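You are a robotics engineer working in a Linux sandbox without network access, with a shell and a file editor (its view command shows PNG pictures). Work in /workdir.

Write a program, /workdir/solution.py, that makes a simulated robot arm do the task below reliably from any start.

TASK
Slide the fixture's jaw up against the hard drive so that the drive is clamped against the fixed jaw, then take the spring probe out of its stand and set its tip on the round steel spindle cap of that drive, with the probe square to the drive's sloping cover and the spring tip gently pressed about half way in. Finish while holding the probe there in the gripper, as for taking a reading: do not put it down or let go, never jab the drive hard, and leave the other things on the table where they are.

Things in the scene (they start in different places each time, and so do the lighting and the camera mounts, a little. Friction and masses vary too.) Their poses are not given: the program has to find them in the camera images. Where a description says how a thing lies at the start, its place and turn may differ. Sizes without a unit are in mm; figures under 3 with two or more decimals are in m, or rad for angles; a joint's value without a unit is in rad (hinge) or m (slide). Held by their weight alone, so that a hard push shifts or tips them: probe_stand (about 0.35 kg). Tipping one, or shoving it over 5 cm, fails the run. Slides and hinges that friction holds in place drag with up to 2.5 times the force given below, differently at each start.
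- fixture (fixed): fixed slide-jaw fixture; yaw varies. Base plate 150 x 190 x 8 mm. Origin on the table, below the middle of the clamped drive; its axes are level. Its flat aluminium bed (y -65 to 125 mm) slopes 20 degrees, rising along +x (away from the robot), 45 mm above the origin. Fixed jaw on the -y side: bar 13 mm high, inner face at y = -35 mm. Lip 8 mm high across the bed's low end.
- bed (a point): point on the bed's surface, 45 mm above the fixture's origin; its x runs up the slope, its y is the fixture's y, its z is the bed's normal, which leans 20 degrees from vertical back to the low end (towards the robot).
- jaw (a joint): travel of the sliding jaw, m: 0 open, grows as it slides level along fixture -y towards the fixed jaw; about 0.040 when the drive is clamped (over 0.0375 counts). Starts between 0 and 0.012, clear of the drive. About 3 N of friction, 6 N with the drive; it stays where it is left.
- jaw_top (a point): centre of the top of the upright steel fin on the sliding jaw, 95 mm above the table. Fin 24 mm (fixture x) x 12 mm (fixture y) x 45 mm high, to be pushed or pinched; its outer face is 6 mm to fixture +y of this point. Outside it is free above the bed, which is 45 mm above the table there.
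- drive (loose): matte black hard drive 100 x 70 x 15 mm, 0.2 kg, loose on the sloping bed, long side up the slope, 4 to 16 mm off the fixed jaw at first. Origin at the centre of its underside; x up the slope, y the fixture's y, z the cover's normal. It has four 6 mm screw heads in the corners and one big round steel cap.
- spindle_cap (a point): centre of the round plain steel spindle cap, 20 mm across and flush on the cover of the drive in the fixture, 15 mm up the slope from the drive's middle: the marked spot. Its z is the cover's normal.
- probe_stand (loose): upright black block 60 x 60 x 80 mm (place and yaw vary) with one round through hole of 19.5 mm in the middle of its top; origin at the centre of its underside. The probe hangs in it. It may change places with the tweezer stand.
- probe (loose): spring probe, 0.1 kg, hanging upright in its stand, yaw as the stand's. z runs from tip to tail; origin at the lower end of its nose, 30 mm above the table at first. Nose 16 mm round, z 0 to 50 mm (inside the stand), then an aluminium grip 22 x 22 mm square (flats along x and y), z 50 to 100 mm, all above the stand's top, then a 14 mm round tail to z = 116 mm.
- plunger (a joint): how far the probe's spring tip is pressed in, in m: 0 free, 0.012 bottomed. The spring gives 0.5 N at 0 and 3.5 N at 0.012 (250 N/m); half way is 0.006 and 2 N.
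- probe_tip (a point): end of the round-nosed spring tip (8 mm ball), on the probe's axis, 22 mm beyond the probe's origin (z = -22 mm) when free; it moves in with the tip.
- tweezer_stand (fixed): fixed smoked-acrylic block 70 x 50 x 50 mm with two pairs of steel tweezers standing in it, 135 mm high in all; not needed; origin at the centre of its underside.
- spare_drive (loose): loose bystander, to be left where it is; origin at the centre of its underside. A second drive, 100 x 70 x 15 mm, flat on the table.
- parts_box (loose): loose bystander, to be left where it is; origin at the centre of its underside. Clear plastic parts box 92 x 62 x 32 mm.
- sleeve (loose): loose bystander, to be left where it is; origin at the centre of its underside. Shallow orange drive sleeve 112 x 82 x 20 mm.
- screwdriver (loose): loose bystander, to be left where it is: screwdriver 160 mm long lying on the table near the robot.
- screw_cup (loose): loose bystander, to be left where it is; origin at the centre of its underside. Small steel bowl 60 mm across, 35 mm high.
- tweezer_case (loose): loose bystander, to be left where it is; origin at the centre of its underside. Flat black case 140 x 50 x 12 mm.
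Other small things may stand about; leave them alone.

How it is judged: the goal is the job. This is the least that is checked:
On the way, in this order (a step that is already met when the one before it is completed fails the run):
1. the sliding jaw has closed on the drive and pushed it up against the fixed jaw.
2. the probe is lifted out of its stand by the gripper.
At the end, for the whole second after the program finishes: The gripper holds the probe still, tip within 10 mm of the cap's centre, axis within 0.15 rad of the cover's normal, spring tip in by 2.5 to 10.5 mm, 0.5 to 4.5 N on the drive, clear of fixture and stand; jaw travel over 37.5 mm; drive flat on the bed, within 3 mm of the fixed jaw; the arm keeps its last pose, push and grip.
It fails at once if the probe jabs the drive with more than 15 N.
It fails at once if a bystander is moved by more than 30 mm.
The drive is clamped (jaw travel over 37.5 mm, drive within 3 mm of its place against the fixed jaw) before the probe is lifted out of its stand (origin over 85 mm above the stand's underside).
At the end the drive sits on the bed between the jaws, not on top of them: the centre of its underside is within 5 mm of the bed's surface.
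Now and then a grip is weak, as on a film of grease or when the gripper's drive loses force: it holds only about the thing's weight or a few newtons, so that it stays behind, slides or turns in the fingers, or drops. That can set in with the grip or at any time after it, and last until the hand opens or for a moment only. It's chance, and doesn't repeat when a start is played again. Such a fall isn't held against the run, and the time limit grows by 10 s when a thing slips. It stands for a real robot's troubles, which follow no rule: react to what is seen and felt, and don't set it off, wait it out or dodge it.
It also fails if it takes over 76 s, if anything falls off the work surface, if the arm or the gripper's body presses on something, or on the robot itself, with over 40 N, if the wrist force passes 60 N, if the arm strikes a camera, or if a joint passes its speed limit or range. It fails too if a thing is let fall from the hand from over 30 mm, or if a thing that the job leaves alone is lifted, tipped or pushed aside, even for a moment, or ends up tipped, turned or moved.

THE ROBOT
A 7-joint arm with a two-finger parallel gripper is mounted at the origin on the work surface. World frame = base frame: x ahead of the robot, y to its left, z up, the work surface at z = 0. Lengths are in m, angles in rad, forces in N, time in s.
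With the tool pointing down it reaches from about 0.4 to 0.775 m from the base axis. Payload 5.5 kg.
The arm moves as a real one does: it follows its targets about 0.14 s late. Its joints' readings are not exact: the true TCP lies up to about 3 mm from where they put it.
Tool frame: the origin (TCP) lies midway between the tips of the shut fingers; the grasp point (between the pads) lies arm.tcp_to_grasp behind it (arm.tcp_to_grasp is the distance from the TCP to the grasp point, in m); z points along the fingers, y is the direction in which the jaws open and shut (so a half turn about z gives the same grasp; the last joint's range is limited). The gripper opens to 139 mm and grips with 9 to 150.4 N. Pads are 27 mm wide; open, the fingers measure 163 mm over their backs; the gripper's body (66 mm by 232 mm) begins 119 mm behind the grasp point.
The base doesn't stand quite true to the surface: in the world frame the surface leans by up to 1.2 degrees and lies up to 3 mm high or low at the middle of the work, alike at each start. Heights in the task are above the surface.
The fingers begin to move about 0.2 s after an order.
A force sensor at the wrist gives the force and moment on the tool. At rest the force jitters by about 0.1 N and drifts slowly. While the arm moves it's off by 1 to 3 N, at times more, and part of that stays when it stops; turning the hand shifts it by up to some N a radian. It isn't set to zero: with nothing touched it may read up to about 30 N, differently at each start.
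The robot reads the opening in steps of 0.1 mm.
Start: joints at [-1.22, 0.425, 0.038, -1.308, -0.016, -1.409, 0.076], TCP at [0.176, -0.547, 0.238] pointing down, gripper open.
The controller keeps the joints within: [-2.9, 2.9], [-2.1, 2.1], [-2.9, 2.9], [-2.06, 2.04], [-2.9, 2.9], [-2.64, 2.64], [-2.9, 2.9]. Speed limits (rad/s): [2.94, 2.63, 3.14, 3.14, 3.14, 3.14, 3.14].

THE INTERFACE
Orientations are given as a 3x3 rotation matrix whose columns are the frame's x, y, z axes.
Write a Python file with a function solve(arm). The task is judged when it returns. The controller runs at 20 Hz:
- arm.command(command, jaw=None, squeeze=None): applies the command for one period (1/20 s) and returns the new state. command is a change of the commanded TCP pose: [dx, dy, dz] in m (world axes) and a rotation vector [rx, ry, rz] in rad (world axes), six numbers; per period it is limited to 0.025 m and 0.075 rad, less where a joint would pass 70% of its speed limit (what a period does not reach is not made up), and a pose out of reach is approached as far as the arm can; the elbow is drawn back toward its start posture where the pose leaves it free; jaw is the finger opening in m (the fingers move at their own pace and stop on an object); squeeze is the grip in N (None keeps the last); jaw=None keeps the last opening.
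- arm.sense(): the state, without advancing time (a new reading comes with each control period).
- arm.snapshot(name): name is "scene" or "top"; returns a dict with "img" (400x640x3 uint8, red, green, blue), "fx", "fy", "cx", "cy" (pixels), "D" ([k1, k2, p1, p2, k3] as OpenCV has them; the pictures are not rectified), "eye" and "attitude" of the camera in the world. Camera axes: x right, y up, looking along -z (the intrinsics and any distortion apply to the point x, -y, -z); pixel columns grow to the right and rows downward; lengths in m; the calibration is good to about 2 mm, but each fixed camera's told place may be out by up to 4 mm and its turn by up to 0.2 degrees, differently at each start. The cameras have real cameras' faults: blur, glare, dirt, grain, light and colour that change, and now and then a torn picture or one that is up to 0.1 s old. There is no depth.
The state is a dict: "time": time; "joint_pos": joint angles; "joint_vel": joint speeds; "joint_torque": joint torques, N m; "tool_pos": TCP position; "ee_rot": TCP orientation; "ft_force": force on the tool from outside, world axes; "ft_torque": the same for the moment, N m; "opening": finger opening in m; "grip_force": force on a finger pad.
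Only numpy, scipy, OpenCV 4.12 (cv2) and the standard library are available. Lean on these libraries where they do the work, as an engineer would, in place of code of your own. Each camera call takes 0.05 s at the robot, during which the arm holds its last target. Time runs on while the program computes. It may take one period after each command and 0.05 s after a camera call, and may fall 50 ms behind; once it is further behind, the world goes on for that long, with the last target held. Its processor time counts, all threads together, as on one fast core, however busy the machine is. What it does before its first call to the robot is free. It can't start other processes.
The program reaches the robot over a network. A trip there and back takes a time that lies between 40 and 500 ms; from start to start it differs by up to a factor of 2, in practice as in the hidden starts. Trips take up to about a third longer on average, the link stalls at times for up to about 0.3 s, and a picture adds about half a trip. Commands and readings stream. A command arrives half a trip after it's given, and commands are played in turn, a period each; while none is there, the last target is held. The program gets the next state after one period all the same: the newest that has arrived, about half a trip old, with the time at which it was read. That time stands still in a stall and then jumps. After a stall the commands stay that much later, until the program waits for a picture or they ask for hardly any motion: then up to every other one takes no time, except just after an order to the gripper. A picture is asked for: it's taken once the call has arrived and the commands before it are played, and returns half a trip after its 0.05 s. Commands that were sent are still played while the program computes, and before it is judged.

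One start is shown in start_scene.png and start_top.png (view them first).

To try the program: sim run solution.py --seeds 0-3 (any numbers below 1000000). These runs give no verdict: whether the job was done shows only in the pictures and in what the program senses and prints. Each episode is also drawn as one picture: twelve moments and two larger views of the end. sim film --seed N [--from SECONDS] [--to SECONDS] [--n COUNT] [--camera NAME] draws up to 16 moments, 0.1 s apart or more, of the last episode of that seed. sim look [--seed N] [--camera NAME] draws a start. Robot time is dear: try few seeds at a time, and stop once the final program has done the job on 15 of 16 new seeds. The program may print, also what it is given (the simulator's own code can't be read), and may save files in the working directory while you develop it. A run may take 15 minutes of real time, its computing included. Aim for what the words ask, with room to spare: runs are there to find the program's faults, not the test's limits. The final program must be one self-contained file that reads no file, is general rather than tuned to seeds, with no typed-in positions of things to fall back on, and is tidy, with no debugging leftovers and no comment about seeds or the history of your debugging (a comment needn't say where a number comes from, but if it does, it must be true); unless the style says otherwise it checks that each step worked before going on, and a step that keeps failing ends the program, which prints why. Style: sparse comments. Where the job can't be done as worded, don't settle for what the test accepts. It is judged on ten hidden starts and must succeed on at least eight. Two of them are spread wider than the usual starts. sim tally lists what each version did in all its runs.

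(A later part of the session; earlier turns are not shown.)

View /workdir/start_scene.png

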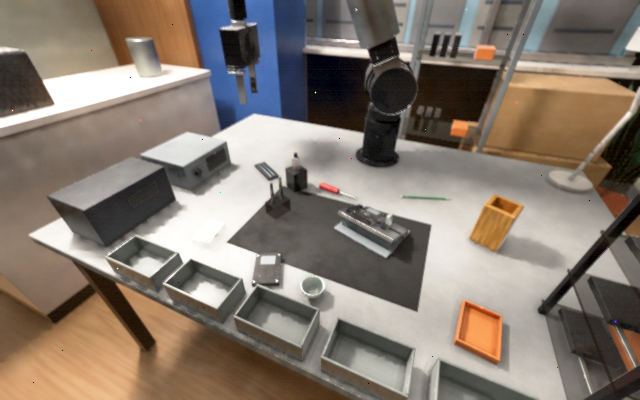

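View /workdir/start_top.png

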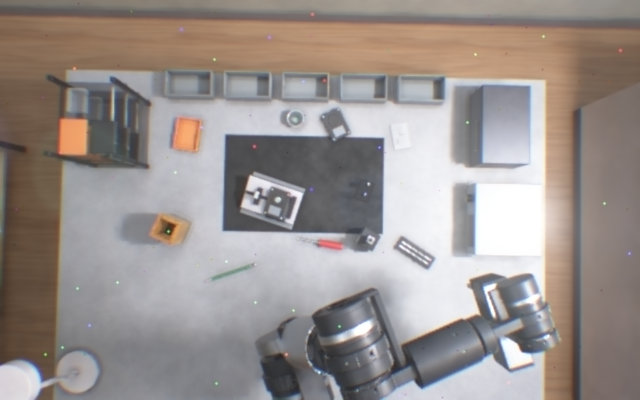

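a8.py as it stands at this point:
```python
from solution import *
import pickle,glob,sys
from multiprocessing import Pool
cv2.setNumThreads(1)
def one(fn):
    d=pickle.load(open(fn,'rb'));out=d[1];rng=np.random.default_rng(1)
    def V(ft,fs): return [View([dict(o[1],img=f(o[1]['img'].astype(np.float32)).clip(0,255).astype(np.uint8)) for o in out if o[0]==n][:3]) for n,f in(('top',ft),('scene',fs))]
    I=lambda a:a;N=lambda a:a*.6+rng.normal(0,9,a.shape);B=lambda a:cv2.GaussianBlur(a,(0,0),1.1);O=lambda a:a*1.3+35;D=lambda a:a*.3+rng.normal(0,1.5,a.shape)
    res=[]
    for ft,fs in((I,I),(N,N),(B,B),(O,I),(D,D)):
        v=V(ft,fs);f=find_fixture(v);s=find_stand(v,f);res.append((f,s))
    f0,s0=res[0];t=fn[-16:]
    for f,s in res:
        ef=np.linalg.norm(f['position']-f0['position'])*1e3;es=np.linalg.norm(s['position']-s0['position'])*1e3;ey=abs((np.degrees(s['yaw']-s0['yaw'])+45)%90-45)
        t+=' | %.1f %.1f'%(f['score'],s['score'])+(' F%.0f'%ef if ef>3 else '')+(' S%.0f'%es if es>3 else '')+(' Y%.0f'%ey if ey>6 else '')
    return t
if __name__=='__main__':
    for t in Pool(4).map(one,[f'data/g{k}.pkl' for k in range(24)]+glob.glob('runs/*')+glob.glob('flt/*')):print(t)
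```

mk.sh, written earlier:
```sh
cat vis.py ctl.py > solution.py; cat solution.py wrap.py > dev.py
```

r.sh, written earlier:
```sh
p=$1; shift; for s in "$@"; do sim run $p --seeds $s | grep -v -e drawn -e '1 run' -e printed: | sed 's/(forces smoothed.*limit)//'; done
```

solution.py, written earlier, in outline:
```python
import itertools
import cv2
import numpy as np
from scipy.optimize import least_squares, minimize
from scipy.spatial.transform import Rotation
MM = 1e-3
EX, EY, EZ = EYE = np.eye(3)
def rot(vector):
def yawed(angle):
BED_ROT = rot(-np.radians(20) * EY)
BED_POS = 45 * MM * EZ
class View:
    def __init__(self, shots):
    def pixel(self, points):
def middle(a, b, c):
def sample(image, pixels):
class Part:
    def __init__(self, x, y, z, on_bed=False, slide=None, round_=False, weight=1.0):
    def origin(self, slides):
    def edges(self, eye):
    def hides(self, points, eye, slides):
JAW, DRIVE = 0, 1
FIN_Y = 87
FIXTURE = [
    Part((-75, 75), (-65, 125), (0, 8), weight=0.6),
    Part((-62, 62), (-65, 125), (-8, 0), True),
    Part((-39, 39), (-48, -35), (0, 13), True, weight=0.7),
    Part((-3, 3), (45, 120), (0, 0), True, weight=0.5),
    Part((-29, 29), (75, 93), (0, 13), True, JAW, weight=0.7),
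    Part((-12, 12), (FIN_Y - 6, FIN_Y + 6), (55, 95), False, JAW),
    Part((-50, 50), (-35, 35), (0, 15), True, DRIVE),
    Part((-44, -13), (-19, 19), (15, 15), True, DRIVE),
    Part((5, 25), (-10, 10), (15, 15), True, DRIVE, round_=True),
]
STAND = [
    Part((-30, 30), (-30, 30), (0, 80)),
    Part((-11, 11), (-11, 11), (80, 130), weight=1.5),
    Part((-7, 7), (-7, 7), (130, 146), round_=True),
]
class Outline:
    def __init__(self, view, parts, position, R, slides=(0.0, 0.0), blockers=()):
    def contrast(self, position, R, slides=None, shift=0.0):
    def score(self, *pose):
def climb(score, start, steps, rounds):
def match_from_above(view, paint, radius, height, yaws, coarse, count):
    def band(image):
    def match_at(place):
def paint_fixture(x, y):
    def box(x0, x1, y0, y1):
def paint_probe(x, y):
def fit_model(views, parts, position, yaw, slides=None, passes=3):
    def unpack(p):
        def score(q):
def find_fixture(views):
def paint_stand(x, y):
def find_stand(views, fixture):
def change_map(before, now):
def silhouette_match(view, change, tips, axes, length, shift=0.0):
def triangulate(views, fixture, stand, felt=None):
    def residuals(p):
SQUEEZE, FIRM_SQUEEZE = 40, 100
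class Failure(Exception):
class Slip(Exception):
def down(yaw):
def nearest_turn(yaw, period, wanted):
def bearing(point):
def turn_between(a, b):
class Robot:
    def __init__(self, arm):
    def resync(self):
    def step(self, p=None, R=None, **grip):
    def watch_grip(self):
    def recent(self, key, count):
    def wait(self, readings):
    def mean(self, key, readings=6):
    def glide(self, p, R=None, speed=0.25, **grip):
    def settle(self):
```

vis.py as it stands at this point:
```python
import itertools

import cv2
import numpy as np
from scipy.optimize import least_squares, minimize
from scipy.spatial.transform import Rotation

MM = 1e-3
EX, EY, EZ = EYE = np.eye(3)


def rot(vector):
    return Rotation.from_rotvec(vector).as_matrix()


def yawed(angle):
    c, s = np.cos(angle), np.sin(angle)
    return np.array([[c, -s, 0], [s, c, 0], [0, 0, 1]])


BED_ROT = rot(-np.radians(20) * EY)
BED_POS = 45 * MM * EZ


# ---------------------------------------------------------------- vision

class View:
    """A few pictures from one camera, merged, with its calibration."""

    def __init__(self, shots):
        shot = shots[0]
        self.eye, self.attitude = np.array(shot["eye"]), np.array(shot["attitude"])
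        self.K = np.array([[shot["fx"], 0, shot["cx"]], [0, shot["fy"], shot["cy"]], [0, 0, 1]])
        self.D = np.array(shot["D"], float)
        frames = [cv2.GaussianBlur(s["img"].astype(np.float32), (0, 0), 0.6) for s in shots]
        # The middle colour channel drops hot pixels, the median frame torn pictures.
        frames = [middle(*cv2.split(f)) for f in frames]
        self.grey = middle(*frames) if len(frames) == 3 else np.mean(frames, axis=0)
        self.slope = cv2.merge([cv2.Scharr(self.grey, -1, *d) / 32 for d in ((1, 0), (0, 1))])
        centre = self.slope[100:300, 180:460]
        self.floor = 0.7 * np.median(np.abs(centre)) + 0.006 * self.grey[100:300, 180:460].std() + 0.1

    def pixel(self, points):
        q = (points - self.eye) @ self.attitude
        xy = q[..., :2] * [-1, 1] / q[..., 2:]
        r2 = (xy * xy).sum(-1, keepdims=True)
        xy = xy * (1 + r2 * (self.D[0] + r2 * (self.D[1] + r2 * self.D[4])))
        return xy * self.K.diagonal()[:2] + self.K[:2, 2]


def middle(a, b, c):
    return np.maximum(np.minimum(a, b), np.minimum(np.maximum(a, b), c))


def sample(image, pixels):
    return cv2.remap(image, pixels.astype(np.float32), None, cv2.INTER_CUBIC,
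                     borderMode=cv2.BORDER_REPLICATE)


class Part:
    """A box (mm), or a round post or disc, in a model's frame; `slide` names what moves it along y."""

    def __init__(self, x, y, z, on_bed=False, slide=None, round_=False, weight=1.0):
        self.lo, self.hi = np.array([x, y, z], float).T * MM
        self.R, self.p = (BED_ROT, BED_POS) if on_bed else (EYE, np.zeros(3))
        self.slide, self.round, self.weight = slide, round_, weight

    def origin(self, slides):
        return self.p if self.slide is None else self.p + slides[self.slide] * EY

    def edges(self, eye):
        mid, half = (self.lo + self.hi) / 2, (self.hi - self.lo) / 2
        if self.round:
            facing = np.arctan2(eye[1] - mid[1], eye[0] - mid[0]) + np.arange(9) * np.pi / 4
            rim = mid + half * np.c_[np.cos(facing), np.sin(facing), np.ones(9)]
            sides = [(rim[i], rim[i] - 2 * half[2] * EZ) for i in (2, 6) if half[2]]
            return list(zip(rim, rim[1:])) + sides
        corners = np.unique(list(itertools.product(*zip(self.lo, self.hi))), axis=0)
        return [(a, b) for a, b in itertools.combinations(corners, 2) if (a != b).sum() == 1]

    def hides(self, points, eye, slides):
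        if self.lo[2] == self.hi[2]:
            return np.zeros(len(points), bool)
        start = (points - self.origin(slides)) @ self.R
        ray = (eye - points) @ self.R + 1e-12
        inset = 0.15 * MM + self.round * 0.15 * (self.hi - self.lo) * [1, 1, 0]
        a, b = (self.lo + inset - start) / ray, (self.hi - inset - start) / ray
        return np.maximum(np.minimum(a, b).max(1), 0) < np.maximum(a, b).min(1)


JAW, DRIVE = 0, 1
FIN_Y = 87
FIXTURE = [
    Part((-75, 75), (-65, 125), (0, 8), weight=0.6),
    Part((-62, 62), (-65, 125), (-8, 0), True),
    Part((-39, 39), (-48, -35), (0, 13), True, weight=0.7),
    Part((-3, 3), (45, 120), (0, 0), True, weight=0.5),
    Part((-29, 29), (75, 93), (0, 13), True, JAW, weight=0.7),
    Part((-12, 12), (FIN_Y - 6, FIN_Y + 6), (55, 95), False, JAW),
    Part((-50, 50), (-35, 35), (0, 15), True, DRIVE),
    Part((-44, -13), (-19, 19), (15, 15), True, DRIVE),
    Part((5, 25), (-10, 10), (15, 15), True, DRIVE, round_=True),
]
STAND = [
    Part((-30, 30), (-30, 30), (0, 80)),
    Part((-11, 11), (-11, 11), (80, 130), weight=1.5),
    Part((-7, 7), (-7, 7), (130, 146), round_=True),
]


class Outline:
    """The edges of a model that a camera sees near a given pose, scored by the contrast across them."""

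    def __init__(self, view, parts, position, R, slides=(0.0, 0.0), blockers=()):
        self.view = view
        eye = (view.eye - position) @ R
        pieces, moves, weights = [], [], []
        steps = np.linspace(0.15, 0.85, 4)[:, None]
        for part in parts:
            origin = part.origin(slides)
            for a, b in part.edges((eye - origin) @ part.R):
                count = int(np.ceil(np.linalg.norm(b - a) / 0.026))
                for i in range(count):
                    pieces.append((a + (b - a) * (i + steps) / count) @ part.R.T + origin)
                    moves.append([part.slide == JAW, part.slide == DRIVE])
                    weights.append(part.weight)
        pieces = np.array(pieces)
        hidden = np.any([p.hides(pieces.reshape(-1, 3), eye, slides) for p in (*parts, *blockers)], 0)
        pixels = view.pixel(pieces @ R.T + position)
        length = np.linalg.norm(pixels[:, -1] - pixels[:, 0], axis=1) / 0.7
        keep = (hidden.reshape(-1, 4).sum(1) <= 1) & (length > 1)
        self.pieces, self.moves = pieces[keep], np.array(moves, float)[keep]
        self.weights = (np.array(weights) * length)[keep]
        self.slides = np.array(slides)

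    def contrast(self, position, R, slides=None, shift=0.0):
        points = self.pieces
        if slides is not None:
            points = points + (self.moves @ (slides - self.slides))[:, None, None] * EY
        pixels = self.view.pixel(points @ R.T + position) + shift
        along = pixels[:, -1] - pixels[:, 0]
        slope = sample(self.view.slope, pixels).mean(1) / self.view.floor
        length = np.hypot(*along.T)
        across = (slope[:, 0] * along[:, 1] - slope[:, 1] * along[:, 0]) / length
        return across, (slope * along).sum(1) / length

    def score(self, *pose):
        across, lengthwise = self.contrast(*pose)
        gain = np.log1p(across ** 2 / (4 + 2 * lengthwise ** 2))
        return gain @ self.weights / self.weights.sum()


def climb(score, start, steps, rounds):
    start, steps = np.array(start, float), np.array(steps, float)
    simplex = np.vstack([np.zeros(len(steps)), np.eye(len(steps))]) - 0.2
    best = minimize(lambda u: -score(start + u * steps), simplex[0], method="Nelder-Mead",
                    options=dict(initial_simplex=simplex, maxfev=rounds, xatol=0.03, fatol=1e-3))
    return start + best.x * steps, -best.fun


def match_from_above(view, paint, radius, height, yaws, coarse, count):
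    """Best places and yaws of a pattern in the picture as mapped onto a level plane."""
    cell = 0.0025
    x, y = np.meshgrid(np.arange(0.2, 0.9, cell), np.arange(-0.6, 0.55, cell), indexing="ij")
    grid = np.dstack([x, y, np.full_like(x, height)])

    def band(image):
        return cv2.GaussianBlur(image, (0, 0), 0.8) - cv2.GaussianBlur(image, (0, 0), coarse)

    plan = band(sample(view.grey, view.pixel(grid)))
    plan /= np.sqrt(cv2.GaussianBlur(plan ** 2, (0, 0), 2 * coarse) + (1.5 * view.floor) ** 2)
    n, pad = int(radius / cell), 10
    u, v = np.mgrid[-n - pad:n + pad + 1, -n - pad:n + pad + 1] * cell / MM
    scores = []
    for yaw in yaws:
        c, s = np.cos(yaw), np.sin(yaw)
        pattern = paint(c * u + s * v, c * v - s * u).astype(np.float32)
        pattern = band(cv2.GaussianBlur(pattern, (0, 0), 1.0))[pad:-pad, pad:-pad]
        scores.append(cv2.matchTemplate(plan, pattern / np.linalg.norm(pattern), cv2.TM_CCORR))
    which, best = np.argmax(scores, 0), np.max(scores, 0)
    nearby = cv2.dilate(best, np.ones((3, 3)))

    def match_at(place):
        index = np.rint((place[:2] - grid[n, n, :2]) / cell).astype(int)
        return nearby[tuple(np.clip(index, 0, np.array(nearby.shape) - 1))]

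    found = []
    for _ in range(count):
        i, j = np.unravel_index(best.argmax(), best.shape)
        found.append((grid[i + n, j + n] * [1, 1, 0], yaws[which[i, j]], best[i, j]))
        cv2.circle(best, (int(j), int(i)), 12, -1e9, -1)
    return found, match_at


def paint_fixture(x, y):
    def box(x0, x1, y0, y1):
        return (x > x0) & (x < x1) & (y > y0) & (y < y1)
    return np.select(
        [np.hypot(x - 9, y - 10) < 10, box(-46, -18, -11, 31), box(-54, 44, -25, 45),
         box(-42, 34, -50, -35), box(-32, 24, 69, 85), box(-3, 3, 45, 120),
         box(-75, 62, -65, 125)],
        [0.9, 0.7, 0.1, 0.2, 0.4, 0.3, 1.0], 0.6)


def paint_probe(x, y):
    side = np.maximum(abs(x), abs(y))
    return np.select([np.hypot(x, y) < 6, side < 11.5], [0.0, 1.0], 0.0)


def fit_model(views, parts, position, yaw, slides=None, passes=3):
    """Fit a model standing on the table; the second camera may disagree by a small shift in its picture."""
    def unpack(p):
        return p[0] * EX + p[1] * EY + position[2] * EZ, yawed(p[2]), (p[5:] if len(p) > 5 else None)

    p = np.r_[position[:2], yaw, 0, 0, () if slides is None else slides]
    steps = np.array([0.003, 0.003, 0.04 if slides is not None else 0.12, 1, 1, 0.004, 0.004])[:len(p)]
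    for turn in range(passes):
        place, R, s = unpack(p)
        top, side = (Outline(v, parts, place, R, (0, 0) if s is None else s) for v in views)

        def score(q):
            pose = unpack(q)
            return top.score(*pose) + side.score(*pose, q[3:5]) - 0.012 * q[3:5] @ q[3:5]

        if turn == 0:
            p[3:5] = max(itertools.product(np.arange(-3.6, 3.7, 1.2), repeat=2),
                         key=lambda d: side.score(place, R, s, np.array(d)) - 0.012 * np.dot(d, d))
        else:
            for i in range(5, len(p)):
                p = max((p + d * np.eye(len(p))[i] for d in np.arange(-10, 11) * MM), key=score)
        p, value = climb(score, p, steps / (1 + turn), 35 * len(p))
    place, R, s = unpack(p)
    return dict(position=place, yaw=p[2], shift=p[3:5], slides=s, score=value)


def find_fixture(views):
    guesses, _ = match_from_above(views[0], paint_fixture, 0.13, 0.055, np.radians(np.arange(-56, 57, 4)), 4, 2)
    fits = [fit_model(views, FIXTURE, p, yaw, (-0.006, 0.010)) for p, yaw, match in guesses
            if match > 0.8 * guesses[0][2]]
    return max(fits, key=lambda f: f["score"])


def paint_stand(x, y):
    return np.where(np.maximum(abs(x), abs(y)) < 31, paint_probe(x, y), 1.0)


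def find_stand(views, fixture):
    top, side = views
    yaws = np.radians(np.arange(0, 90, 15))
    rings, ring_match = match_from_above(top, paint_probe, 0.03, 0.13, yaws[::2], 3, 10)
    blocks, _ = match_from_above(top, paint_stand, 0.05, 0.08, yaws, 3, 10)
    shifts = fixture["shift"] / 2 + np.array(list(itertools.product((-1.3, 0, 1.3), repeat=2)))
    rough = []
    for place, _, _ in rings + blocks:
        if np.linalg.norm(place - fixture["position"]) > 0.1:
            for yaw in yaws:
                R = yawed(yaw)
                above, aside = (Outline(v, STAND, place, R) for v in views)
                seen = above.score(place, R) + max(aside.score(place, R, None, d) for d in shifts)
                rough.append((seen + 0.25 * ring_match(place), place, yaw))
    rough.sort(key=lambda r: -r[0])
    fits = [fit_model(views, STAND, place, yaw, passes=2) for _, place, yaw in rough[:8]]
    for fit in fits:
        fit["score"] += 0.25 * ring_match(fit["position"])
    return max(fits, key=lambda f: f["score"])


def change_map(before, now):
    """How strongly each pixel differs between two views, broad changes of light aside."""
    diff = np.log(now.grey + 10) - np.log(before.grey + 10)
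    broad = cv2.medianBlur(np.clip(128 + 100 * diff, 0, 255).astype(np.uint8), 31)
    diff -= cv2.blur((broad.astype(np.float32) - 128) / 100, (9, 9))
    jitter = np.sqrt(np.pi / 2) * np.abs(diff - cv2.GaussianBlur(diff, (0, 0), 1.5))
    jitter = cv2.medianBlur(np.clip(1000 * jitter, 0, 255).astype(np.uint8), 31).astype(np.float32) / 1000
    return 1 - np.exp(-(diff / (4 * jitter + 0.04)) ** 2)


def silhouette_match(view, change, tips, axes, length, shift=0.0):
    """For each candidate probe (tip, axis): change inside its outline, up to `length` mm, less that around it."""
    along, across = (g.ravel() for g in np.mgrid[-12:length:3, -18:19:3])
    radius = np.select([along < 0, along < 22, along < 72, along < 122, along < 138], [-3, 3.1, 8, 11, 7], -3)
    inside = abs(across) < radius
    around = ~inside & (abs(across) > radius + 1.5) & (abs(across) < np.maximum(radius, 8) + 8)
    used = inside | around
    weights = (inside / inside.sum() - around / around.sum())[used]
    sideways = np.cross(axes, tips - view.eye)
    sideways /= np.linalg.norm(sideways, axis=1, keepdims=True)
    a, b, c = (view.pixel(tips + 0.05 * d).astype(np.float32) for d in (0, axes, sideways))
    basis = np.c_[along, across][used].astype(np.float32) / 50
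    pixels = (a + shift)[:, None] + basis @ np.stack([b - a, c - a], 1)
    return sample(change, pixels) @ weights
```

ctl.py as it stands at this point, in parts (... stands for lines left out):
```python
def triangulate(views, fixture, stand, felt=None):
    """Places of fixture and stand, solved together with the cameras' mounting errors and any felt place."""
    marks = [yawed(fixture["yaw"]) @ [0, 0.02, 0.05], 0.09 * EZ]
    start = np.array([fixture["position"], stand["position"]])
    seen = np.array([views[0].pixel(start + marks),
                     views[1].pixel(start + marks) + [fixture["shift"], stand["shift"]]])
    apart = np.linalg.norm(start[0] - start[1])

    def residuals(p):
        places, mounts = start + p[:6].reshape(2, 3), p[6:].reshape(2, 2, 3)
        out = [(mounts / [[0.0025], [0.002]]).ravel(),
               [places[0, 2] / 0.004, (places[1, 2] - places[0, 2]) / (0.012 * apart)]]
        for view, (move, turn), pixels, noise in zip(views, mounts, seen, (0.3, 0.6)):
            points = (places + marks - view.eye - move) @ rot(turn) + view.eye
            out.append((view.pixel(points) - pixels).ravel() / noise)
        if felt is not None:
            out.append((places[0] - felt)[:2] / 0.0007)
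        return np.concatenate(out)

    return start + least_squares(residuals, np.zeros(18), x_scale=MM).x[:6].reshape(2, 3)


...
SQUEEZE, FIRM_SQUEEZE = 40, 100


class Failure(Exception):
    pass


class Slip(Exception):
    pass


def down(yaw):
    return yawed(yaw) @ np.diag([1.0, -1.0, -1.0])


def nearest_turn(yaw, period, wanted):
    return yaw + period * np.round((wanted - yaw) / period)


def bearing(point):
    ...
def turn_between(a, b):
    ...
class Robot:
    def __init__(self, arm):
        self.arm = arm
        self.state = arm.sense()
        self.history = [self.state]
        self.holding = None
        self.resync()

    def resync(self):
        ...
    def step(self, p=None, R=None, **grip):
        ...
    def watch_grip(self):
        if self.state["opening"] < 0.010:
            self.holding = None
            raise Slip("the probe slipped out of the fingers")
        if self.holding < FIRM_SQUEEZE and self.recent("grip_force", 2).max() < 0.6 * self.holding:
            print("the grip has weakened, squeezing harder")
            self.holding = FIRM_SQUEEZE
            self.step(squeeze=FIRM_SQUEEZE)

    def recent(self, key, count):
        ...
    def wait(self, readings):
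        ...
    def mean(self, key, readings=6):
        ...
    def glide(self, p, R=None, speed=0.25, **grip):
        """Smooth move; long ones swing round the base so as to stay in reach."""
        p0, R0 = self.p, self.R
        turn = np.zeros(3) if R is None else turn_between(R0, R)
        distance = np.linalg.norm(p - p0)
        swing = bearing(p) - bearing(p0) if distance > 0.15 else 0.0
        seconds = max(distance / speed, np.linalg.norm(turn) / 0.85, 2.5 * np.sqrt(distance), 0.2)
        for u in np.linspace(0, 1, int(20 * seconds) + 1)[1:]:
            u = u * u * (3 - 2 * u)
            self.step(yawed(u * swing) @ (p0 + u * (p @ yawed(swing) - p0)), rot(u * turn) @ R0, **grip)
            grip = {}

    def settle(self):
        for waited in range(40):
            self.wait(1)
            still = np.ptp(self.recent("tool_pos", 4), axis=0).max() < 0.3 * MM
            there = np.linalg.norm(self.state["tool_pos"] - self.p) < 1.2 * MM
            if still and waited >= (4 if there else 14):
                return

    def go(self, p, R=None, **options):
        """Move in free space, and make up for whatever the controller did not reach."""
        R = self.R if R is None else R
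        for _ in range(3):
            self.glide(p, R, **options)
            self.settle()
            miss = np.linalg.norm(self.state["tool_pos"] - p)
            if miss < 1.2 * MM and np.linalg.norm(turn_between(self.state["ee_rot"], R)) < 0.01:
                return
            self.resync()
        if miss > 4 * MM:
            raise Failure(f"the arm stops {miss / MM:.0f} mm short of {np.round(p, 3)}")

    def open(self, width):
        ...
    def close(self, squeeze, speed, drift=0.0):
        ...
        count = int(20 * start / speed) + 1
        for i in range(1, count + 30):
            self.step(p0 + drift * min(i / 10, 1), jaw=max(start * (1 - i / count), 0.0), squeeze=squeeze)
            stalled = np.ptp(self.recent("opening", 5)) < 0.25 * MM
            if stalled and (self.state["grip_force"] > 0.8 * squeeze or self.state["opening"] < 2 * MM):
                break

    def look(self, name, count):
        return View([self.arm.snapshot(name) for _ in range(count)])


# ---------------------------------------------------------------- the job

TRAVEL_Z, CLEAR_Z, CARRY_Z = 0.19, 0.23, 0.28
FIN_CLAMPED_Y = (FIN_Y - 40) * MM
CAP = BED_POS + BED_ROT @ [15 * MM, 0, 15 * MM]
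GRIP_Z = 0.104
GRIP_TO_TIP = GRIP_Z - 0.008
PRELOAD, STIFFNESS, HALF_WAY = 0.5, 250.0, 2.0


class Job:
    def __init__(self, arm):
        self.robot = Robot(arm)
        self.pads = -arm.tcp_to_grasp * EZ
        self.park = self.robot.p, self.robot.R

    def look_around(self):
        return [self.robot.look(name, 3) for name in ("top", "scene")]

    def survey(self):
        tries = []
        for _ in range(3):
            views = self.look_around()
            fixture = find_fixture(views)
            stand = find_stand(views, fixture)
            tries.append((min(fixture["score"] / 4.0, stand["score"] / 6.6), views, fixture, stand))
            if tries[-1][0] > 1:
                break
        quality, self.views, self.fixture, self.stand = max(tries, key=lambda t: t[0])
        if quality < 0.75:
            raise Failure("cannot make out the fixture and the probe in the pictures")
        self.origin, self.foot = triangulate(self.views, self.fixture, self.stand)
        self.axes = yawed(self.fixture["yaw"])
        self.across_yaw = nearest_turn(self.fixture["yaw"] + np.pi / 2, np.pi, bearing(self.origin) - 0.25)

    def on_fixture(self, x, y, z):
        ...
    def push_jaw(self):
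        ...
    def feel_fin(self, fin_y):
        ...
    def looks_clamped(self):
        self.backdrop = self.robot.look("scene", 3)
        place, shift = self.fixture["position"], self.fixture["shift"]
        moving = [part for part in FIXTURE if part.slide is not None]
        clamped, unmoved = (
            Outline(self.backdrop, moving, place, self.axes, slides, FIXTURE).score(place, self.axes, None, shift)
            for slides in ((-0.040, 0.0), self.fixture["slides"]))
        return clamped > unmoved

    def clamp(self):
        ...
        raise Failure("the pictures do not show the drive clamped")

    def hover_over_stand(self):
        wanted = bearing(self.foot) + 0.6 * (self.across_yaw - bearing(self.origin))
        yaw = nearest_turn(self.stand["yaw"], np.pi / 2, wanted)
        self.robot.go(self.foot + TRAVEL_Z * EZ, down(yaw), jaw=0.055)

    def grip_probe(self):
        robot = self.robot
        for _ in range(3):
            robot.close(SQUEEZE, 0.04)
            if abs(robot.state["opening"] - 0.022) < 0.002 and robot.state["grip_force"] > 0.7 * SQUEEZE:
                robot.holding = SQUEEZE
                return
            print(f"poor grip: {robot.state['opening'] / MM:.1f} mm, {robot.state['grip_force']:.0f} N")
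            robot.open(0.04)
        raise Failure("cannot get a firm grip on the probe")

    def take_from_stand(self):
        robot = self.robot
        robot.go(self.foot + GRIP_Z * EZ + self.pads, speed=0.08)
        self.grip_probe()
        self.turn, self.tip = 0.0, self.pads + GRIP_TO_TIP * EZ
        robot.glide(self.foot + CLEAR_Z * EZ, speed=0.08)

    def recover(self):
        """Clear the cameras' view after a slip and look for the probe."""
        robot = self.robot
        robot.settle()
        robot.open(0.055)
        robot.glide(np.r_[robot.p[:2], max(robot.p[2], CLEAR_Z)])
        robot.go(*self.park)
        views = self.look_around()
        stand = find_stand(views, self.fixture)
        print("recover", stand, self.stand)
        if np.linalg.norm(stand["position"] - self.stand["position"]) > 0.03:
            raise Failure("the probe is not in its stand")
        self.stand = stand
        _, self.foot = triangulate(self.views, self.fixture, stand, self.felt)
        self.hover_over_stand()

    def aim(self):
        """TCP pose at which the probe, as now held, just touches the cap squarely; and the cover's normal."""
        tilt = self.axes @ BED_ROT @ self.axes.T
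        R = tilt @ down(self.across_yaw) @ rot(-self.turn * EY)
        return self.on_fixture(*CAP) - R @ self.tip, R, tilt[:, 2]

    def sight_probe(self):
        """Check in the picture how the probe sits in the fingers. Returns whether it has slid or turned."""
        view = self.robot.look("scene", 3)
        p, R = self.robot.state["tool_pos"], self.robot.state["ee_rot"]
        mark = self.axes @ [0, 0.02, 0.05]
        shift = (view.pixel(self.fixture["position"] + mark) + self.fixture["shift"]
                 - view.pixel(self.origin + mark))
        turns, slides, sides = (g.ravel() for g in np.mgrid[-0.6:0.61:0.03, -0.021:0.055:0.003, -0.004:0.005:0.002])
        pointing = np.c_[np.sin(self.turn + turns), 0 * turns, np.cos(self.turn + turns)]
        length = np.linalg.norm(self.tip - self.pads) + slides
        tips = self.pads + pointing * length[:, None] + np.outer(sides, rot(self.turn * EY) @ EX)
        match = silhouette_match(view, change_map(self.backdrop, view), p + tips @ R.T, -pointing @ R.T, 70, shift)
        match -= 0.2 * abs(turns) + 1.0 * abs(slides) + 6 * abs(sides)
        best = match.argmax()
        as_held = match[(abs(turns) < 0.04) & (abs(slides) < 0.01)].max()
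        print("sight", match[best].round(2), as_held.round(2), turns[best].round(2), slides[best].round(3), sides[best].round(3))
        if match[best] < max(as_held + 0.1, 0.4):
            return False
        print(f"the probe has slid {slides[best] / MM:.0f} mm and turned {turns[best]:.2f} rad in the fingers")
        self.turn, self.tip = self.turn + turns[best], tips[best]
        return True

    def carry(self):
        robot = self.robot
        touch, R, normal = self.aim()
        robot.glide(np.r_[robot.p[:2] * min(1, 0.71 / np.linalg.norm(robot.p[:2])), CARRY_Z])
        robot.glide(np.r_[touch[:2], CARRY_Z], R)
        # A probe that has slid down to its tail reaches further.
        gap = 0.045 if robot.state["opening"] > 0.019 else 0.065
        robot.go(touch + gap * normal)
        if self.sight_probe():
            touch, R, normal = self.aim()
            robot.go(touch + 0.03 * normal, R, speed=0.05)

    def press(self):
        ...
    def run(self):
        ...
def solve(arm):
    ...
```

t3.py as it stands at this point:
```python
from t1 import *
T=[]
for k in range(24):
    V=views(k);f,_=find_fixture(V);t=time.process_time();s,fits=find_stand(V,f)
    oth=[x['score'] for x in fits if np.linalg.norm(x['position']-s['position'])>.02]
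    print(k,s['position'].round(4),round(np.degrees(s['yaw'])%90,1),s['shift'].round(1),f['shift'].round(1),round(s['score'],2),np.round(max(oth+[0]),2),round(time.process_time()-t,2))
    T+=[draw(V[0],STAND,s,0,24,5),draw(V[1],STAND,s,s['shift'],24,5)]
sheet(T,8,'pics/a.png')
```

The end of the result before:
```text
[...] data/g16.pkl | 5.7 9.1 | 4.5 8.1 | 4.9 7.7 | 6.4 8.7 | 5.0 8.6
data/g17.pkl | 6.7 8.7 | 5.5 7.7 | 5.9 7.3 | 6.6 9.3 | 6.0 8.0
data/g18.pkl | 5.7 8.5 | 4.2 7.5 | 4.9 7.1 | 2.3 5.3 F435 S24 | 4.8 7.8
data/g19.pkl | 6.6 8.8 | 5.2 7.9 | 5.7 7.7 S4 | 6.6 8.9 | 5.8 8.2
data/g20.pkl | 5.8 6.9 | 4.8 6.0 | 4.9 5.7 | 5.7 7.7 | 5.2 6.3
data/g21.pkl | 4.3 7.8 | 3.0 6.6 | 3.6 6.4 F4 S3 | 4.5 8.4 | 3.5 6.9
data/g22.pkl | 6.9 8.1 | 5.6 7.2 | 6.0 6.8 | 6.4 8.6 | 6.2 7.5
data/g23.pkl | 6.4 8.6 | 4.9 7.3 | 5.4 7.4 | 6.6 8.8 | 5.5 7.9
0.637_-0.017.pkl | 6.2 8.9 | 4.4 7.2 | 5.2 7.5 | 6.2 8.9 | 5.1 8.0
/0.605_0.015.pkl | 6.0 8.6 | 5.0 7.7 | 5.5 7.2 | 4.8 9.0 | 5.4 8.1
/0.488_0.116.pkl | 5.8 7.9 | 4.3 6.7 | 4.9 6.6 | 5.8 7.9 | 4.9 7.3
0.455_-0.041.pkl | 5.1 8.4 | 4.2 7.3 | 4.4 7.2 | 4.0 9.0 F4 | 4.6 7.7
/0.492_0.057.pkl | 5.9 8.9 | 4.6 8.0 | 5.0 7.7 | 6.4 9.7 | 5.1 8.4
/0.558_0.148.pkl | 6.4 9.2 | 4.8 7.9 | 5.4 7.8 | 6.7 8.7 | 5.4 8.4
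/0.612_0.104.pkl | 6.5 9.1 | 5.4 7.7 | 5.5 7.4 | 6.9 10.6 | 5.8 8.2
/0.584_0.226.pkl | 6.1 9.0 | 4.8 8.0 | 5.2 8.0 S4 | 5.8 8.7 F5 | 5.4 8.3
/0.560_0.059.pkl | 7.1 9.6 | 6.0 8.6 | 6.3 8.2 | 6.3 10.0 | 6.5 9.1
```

```bash
cd /workdir; python3 - <<'E'
import re
s=open('vis.py').read()
s='"""Clamp the drive in its fixture, then hold the spring probe on the spindle cap."""\n'+s
a=s.index("        q = (points - self.eye) @ self.attitude");b=s.index("def middle")
s=s[:a]+'''        local = (points - self.eye) @ self.attitude * [1, -1, -1]
        pixels, _ = cv2.projectPoints(local.reshape(-1, 3), np.zeros(3), np.zeros(3), self.K, self.D)
        return pixels.reshape(*local.shape[:-1], 2)


'''+s[b:]
s=s.replace('''    """A few pictures from one camera, merged, with its calibration."""''','''    """Three pictures from one camera, merged, with its calibration."""''')
s=s.replace("middle(*frames) if len(frames) == 3 else np.mean(frames, axis=0)","middle(*frames)")
s=s.replace('''        centre = self.slope[100:300, 180:460]
        self.floor = 0.7 * np.median(np.abs(centre)) + 0.006 * self.grey[100:300, 180:460].std() + 0.1''','''        centre = np.s_[100:300, 180:460]
        self.noise = 0.7 * np.median(np.abs(self.slope[centre])) + 0.006 * self.grey[centre].std() + 0.1''').replace(".floor",".noise")
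s=s.replace('''    def contrast(self, position''','''    def score(self, position''').replace('''        return across, (slope * along).sum(1) / length

    def score(self, *pose):
        across, lengthwise = self.contrast(*pose)
''','''        lengthwise = (slope * along).sum(1) / length
''')
s=s.replace("rings, ring_match = match_from_above(top, paint_probe, 0.03, 0.13, yaws[::2], 3, 10)","rings, ring_match = match_from_above(top, paint_probe, 0.03, 0.13, yaws[::2], 3, 16)")
s=s.replace("for place, _, _ in rings + blocks:","for place, _, _ in rings + blocks:")
s=s.replace('''def silhouette_match(view, change, tips, axes, length, shift=0.0):
    """For each candidate probe (tip, axis): change inside its outline, up to `length` mm, less that around it."""
    along, across = (g.ravel() for g in np.mgrid[-12:length:3, -18:19:3])
    radius = np.select([along < 0, along < 22, along < 72, along < 122, along < 138], [-3, 3.1, 8, 11, 7], -3)
''','''def silhouette_match(view, change, tips, axes, shift):
    """For each candidate probe: the change inside the outline of its tip and nose, less that around it."""
    along, across = (g.ravel() for g in np.mgrid[-12:70:3, -18:19:3])
    radius = np.select([along < 0, along < 22], [-3, 3.1], 8)
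''').replace("(abs(across) < np.maximum(radius, 8) + 8)","(abs(across) < 16)")
s=s.replace("JAW, DRIVE = 0, 1\n","JAW, DRIVE = 0, 1\n").replace("FIXTURE = [\n","# Base plate, bed, fixed jaw, slot, sliding jaw, fin, drive, label, cap.\nFIXTURE = [\n").replace("STAND = [\n","# Block, probe grip, probe tail.\nSTAND = [\n")
s=s.replace("FIN_Y = 87\n","FIN_Y = 87\nFIXTURE_MARK = np.array([0, 0.02, 0.05])\n")
open('vis.py','w').write(s)

s=open('ctl.py').read()
def rep(a,b):
    global s
    assert a in s,a
    s=s.replace(a,b)
rep('@ [0, 0.02, 0.05]','@ FIXTURE_MARK')
rep('''        turn = np.zeros(3) if R is None else turn_between(R0, R)
        distance = np.linalg.norm(p - p0)
        swing = bearing(p) - bearing(p0) if distance > 0.15 else 0.0
        seconds = max(distance / speed, np.linalg.norm(turn) / 0.85, 2.5 * np.sqrt(distance), 0.2)
''','''        distance = np.linalg.norm(p - p0)
        swing = bearing(p) - bearing(p0) if distance > 0.15 else 0.0
        turn = turn_between(R0, yawed(-swing) @ (R0 if R is None else R))
        angle = max(np.linalg.norm(turn), np.linalg.norm(turn + swing * EZ))
        seconds = max(distance / speed, angle / 0.85, 2.5 * np.sqrt(distance), 0.2)
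''')
rep('''            self.step(yawed(u * swing) @ (p0 + u * (p @ yawed(swing) - p0)), rot(u * turn) @ R0, **grip)
''','''            swung = yawed(u * swing)
            self.step(swung @ (p0 + u * (yawed(-swing) @ p - p0)), swung @ rot(u * turn) @ R0, **grip)
''')
rep("def go(self, p, R=None, **options):","def go(self, p, R=None, tolerance=0.004, **options):")
rep("if miss > 4 * MM:","if miss > tolerance:")
rep('''class Slip(Exception):
    pass
''','''class Slip(Exception):
    pass


class WeakGrip(Exception):
    pass
''')
rep("        self.holding = None\n        self.resync()","        self.holding = None\n        self.regrip_below = 0.0\n        self.resync()")
rep('''            print("the grip has weakened, squeezing harder")
''','''            if self.p[2] < self.regrip_below:
                self.holding = None
                raise WeakGrip
            print("the grip has weakened: squeezing harder")
''')
rep('''    def look(self, name, count):
        return View([self.arm.snapshot(name) for _ in range(count)])''','''    def look(self, name):
        return View([self.arm.snapshot(name) for _ in range(3)])''')
s=s.replace('look(name, 3)','look(name)').replace('look("scene", 3)','look("scene")')
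a=s.index("    def grip_probe");b=s.index("    def recover")
s=s[:a]+'''    def take_from_stand(self):
        robot = self.robot
        grasp = self.foot + GRIP_Z * EZ + self.pads
        self.turn, self.tip = 0.0, self.pads + GRIP_TO_TIP * EZ
        robot.regrip_below = grasp[2] + 0.010
        R = robot.R
        for _ in range(4):
            robot.go(grasp, R, speed=0.08)
            robot.close(SQUEEZE, 0.04)
            width = robot.state["opening"]
            if width < 0.019:
                raise Failure("the probe's grip is not between the fingers")
            if width > 0.024:
                print("the fingers closed on the grip's corners: turning the hand")
                R = yawed(np.pi / 5) @ R
            else:
                robot.holding = SQUEEZE
                try:
                    robot.watch_grip()
                    robot.glide(self.foot + CLEAR_Z * EZ, speed=0.06)
                    return
                except WeakGrip:
                    print("the grip is weak: taking hold again")
            robot.open(0.045)
        raise Failure("cannot get a firm grip on the probe")

'''+s[b:]
rep('''        print("recover", stand, self.stand)
        if np.linalg.norm(stand["position"] - self.stand["position"]) > 0.03:
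            raise Failure("the probe is not in its stand")''','''        moved = np.linalg.norm(stand["position"] - self.stand["position"])
        if moved > 0.03 or stand["score"] < 0.75 * self.stand["score"]:
            raise Failure("the probe has fallen outside its stand")''')
rep('''        views = self.look_around()
        stand = find_stand(views, self.fixture)
''','''        stand = find_stand(self.look_around(), self.fixture)
''')
s=re.sub(r'        print\("sight".*\n','',s)
rep('''        turns, slides, sides = (g.ravel() for g in np.mgrid[-0.6:0.61:0.03, -0.021:0.055:0.003, -0.004:0.005:0.002])
        pointing = np.c_[np.sin(self.turn + turns), 0 * turns, np.cos(self.turn + turns)]
        length = np.linalg.norm(self.tip - self.pads) + slides
        tips = self.pads + pointing * length[:, None] + np.outer(sides, rot(self.turn * EY) @ EX)
        match = silhouette_match(view, change_map(self.backdrop, view), p + tips @ R.T, -pointing @ R.T, 70, shift)
''','''        turns, slides, sides = np.mgrid[-0.6:0.61:0.03, -0.009:0.055:0.003, -0.004:0.005:0.002].reshape(3, -1)
        pointing = np.c_[np.sin(turns), 0 * turns, np.cos(turns)]
        tips = self.pads + pointing * (GRIP_TO_TIP + slides)[:, None] + np.outer(sides, EX)
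        change = change_map(self.backdrop, view)
        match = silhouette_match(view, change, p + tips @ R.T, -pointing @ R.T, shift)
''')
rep("self.turn + turns[best], tips[best]","turns[best], tips[best]")
rep('''        robot.go(touch + gap * normal)
''','''        robot.go(touch + gap * normal, R, tolerance=0.02)
''')
rep("robot.go(touch + 0.03 * normal, R, speed=0.05)","robot.go(touch + 0.04 * normal, R, tolerance=0.02, speed=0.05)")
a=s.index("    def press");b=s.index("    def run")
s=s[:a]+'''    def creep(self, touch, normal, zero):
        """Advance until the spring is felt. Commands never run far ahead of the readings."""
        robot, held_up = self.robot, 0
        while robot.recent("ft_force", 3).mean(0) @ normal - zero < 1.1:
            if (robot.p - touch) @ normal < -OVERTRAVEL or held_up > 60:
                raise Failure("the tip does not meet the drive")
            if (robot.state["tool_pos"] - robot.p) @ normal < 4.5 * MM:
                held_up = 0
                robot.step(robot.p - 0.45 * MM * normal)
            else:
                held_up += 1
                robot.step()
        robot.settle()

    def make_contact(self, touch, normal):
        """Returns the sensor's zero along the normal, taken from the last stretch before contact."""
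        robot = self.robot
        first = len(robot.history)
        zero = robot.mean("ft_force") @ normal
        while True:
            self.creep(touch, normal, zero)
            force = robot.mean("ft_force") @ normal
            heights, forces = (robot.recent(key, len(robot.history) - first) @ normal
                               for key in ("tool_pos", "ft_force"))
            gaps = heights - heights[-1] - np.clip((force - zero - PRELOAD) / STIFFNESS, 0, 0.012)
            before = (gaps > 0.002) & (gaps < 0.010)
            if before.sum() > 5:
                zero = np.median(forces[before])
            if force - zero > 0.8:
                return zero
            zero = max(zero, force - PRELOAD)

    def set_spring(self, touch, normal, zero):
        robot = self.robot
        load = robot.recent("ft_force", 6).mean(0) @ normal - zero
        for _ in range(8):
            move = np.clip((load - HALF_WAY_FORCE) / STIFFNESS, -0.004, 0.005)
            robot.glide(robot.p + move * normal, speed=0.01)
            robot.wait(6)
            robot.settle()
            load = robot.mean("ft_force", 8) @ normal - zero
            if abs(load - HALF_WAY_FORCE) < 0.3:
                return load
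            if (robot.p - touch) @ normal < -OVERTRAVEL:
                break
        raise Failure(f"the spring force stays at {load:.1f} N")

    def press(self):
        robot = self.robot
        touch, R, normal = self.aim()
        for _ in range(2):
            load = self.set_spring(touch, normal, self.make_contact(touch, normal))
            miss = robot.state["tool_pos"] - touch
            aside = np.linalg.norm(np.cross(miss, normal))
            if aside < 0.003 and np.linalg.norm(turn_between(robot.state["ee_rot"], R)) < 0.05:
                print(f"holding the probe on the cap: {load:.2f} N, tip about "
                      f"{(load - PRELOAD) / STIFFNESS / MM:.1f} mm in, hand {aside / MM:.1f} mm off its line")
                return
            robot.resync()
            robot.glide(robot.p + 0.012 * normal)
            robot.go(touch + (miss @ normal + 0.018) * normal, R)
        raise Failure("the arm cannot hold the probe square over the cap")

'''+s[b:]
rep("PRELOAD, STIFFNESS, HALF_WAY = 0.5, 250.0, 2.0","PRELOAD, STIFFNESS, HALF_WAY_FORCE = 0.5, 250.0, 2.0\nOVERTRAVEL = 0.028")
rep("        self.park = self.robot.p, self.robot.R\n","        self.park = self.robot.p, self.robot.R\n        # The held probe: its turn about the closing direction, and its tip, in the tool frame.\n        self.turn = self.tip = None\n")
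open('ctl.py','w').write(s)
E
sh mk.sh; OMP_NUM_THREADS=1 python3 a8.py | grep -E ' [FSY][0-9]'; python3 - <<'E'
from solution import *
import pickle,time
s,out=pickle.load(open('data/g15.pkl','rb'))
t=time.process_time()
V=[View([dict(o,img=(o['img']*(1.3 if n=='top' else 1)+35*(n=='top')).clip(0,255).astype(np.uint8)) for m,o in out if m==n]) for n in('top','scene')]
f=find_fixture(V);print(find_stand(V,f),time.process_time()-t)
cv2.imwrite('pics/a.png',cv2.resize(V[0].grey[100:280,190:470],None,fx=4,fy=4))
E
```

View /workdir/pics/a.png

```text
data/g10.pkl | 6.0 9.2 | 4.8 8.3 | 5.3 7.9 | 4.8 9.8 F4 | 5.4 8.7
data/g11.pkl | 5.6 7.3 | 4.3 5.7 | 4.8 5.8 | 1.4 4.4 F228 S276 Y27 | 4.9 6.5
data/g12.pkl | 6.3 8.2 | 4.9 7.4 | 5.2 7.0 Y42 | 5.7 8.1 | 5.6 7.8
data/g14.pkl | 4.6 6.7 | 3.8 6.0 | 4.1 5.4 F5 S4 | 4.9 7.0 | 4.1 6.2
data/g15.pkl | 6.2 9.0 | 4.7 7.7 | 5.2 7.6 | 6.3 6.5 S390 Y21 | 5.2 8.2
data/g18.pkl | 5.7 8.5 | 4.2 7.5 | 4.9 7.1 | 2.3 5.3 F435 S24 | 4.8 7.8
data/g19.pkl | 6.6 8.8 | 5.2 7.9 | 5.7 7.7 S4 | 6.6 8.9 | 5.8 8.2
data/g21.pkl | 4.3 7.8 | 3.0 6.6 | 3.6 6.4 F4 S3 | 4.5 8.4 | 3.5 6.9
0.455_-0.041.pkl | 5.1 8.4 | 4.2 7.3 | 4.4 7.2 | 4.0 9.0 F4 | 4.6 7.7
/0.584_0.226.pkl | 6.1 9.0 | 4.8 8.0 | 5.2 8.0 S4 | 5.8 8.7 F5 | 5.4 8.3
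{'position': array([ 0.29905344, -0.42534901,  0.        ]), 'yaw': np.float64(1.2639849874505973), 'shift': array([-0.28617609, -0.40622516]), 'slides': None, 'score': np.float64(6.454760845275501)} 0.9283993760000001
[ WARN:0@1.104] global loadsave.cpp:1063 imwrite_ Unsupported depth image for selected encoder is fallbacked to CV_8U.
```

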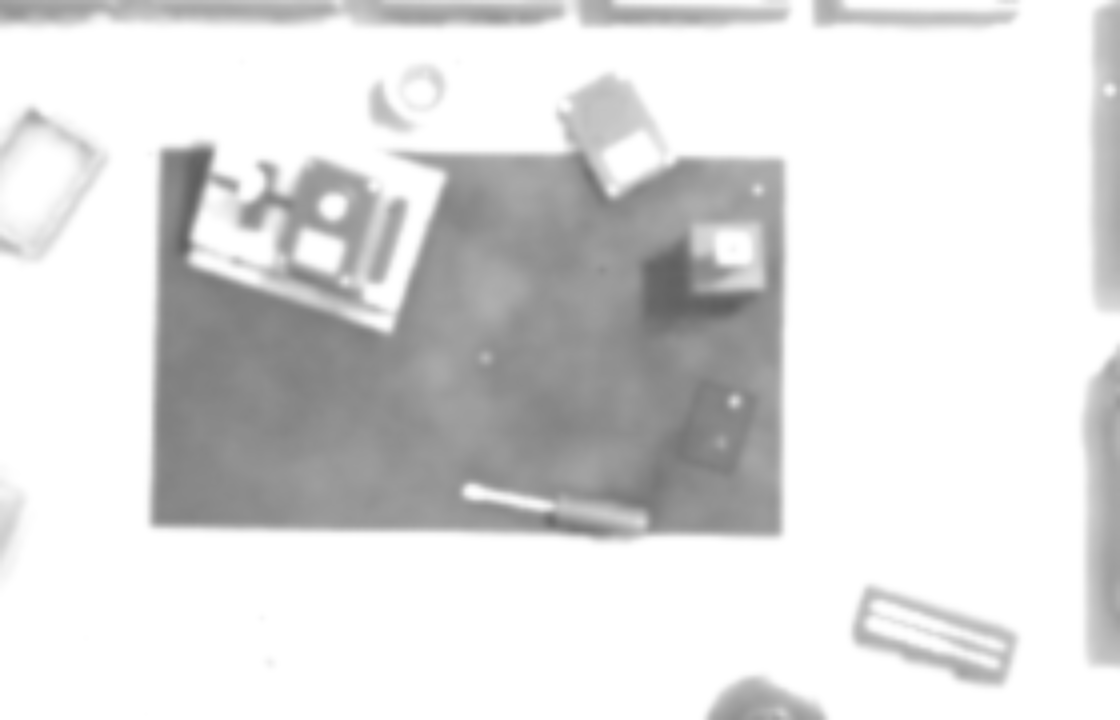

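```bash
cd /workdir; python3 - <<'E'
s=open('vis.py').read()
a=s.index("def paint_stand");b=s.index("def change_map")
s=s[:a]+'''def find_stand(views, fixture):
    top, _ = views
    yaws = np.radians(np.arange(0, 90, 15))
    rings, ring_match = match_from_above(top, paint_probe, 0.03, 0.13, yaws[::2], 3, 10)
    spots, _ = match_from_above(top, paint_glaring_probe, 0.03, 0.13, yaws[::2], 3, 10)
    blocks, _ = match_from_above(top, paint_stand, 0.05, 0.08, yaws, 3, 10)
    shifts = fixture["shift"] / 2 + np.array(list(itertools.product((-1.3, 0, 1.3), repeat=2)))

    def rough_score(place, yaw):
        R = yawed(yaw)
        above, aside = (Outline(view, STAND, place, R) for view in views)
        edges = above.score(place, R) + max(aside.score(place, R, None, shift) for shift in shifts)
        return edges + 0.25 * ring_match(place)

    places = [place for place, _, _ in rings + spots + blocks
              if np.linalg.norm(place - fixture["position"]) > 0.1]
    scores = np.array([[rough_score(place, yaw) for yaw in yaws] for place in places])
    fits = []
    for rank, i in enumerate(np.argsort(-scores.max(1))[:6]):
        for j in np.argsort(-scores[i])[:4 if rank < 2 else 1]:
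            fits.append(fit_model(views, STAND, places[i], yaws[j], passes=2))
            fits[-1]["score"] += 0.25 * ring_match(fits[-1]["position"])
    return max(fits, key=lambda f: f["score"])


'''+s[b:]
a=s.index("def paint_probe");b=s.index("def fit_model")
s=s[:a]+'''def paint_glaring_probe(x, y):
    return 1.0 * (np.maximum(abs(x), abs(y)) < 11.5)


def paint_probe(x, y):
    return paint_glaring_probe(x, y) * (np.hypot(x, y) >= 6)


def paint_stand(x, y):
    return np.where(np.maximum(abs(x), abs(y)) < 31, paint_probe(x, y), 1.0)


'''+s[b:]
s=s.replace('''def climb(''','''def climb(''')
open('vis.py','w').write(s)
E
sh mk.sh; OMP_NUM_THREADS=1 python3 a8.py | grep -E ' [FSY][0-9]'
cat >> inj.py <<'E'
if MODE[0]=='yaw':
    _h=_Job.hover_over_stand
    def _hov(self):
        self.stand['yaw']+=float(MODE[1]); _h(self)
    _Job.hover_over_stand=_hov
if MODE[0]=='weak':
    def _w(s,c,**k):
        r=_jobs[-1].robot;out=_cmd(s,c,**k)
        if r.holding and _st['phase']<8:
            _st['phase']+=1
            if _st['phase']>5: out=dict(out,grip_force=5.)
        return out
    _Spy.command=_w
E
cat dev.py inj.py > fault.py
t(){ echo "$2 $3" > mode; echo "== $2 $3"; sh r.sh fault.py $1; }
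t 12 yaw 0.785; t 19 weak 0; t 17 slide 0.08
```

```text
data/g10.pkl | 6.0 9.2 | 4.8 8.3 | 5.3 7.9 | 4.8 9.8 F4 | 5.4 8.7
data/g11.pkl | 5.6 7.3 | 4.3 5.7 | 4.8 5.8 | 1.4 4.6 F228 S268 Y21 | 4.9 6.5
data/g12.pkl | 6.3 8.2 | 4.9 7.4 | 5.2 7.0 Y43 | 5.7 8.1 | 5.6 7.8
data/g14.pkl | 4.6 6.7 | 3.8 6.0 | 4.1 5.4 F5 S4 | 4.9 7.0 | 4.1 6.2
data/g15.pkl | 6.2 9.0 | 4.7 7.7 | 5.2 7.6 | 6.3 6.5 S390 Y21 | 5.2 8.2
data/g18.pkl | 5.7 8.5 | 4.2 7.5 | 4.9 7.1 | 2.3 5.3 F435 S24 | 4.8 7.8
data/g19.pkl | 6.6 8.8 | 5.2 7.9 | 5.7 7.7 S4 | 6.6 8.9 | 5.8 8.2
data/g21.pkl | 4.3 7.8 | 3.0 6.6 | 3.6 6.4 F4 S3 | 4.5 8.4 | 3.5 6.9
0.455_-0.041.pkl | 5.1 8.4 | 4.2 7.3 | 4.4 7.2 | 4.0 9.0 F4 | 4.6 7.7
/0.584_0.226.pkl | 6.1 9.0 | 4.8 8.0 | 5.2 8.0 S4 | 5.8 8.7 F5 | 5.4 8.3
== yaw 0.785
seed 12: ran (48.75 s, 1.57 s of it while the program computed)
  peaks : {'wrist_N': 26.64, 'joint_speed': 0.37}
    jaw stopped -1.1 mm from where expected, under 22.3 N
    the fingers closed on the grip's corners: turning the hand
    holding the probe on the cap: 1.88 N, tip about 5.5 mm in, hand 0.2 mm off its line
    saved 0.544_0.245 6.3 8.2 [ 0.0034 -0.0025 -0.0028]
== weak 0
seed 19: ran (44.24 s, 1.62 s of it while the program computed)
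  peaks : {'wrist_N': 24.03, 'joint_speed': 0.37}
    jaw stopped -2.4 mm from where expected, under 21.8 N
    the grip is weak: taking hold again
    holding the probe on the cap: 1.94 N, tip about 5.7 mm in, hand 0.4 mm off its line
    saved 0.605_0.130 6.6 8.8 [-0.0028 -0.0029  0.0003]
== slide 0.08
seed 17: ran (60.52 s, 2.77 s of it while the program computed)
  peaks : {'wrist_N': 22.75, 'joint_speed': 0.37}
    jaw stopped -2.6 mm from where expected, under 21.7 N
    the probe slipped out of the fingers
    holding the probe on the cap: 2.04 N, tip about 6.2 mm in, hand 0.3 mm off its line
    saved 0.592_0.115 6.7 8.6 [ 0.0078 -0.005  -0.0022]
```

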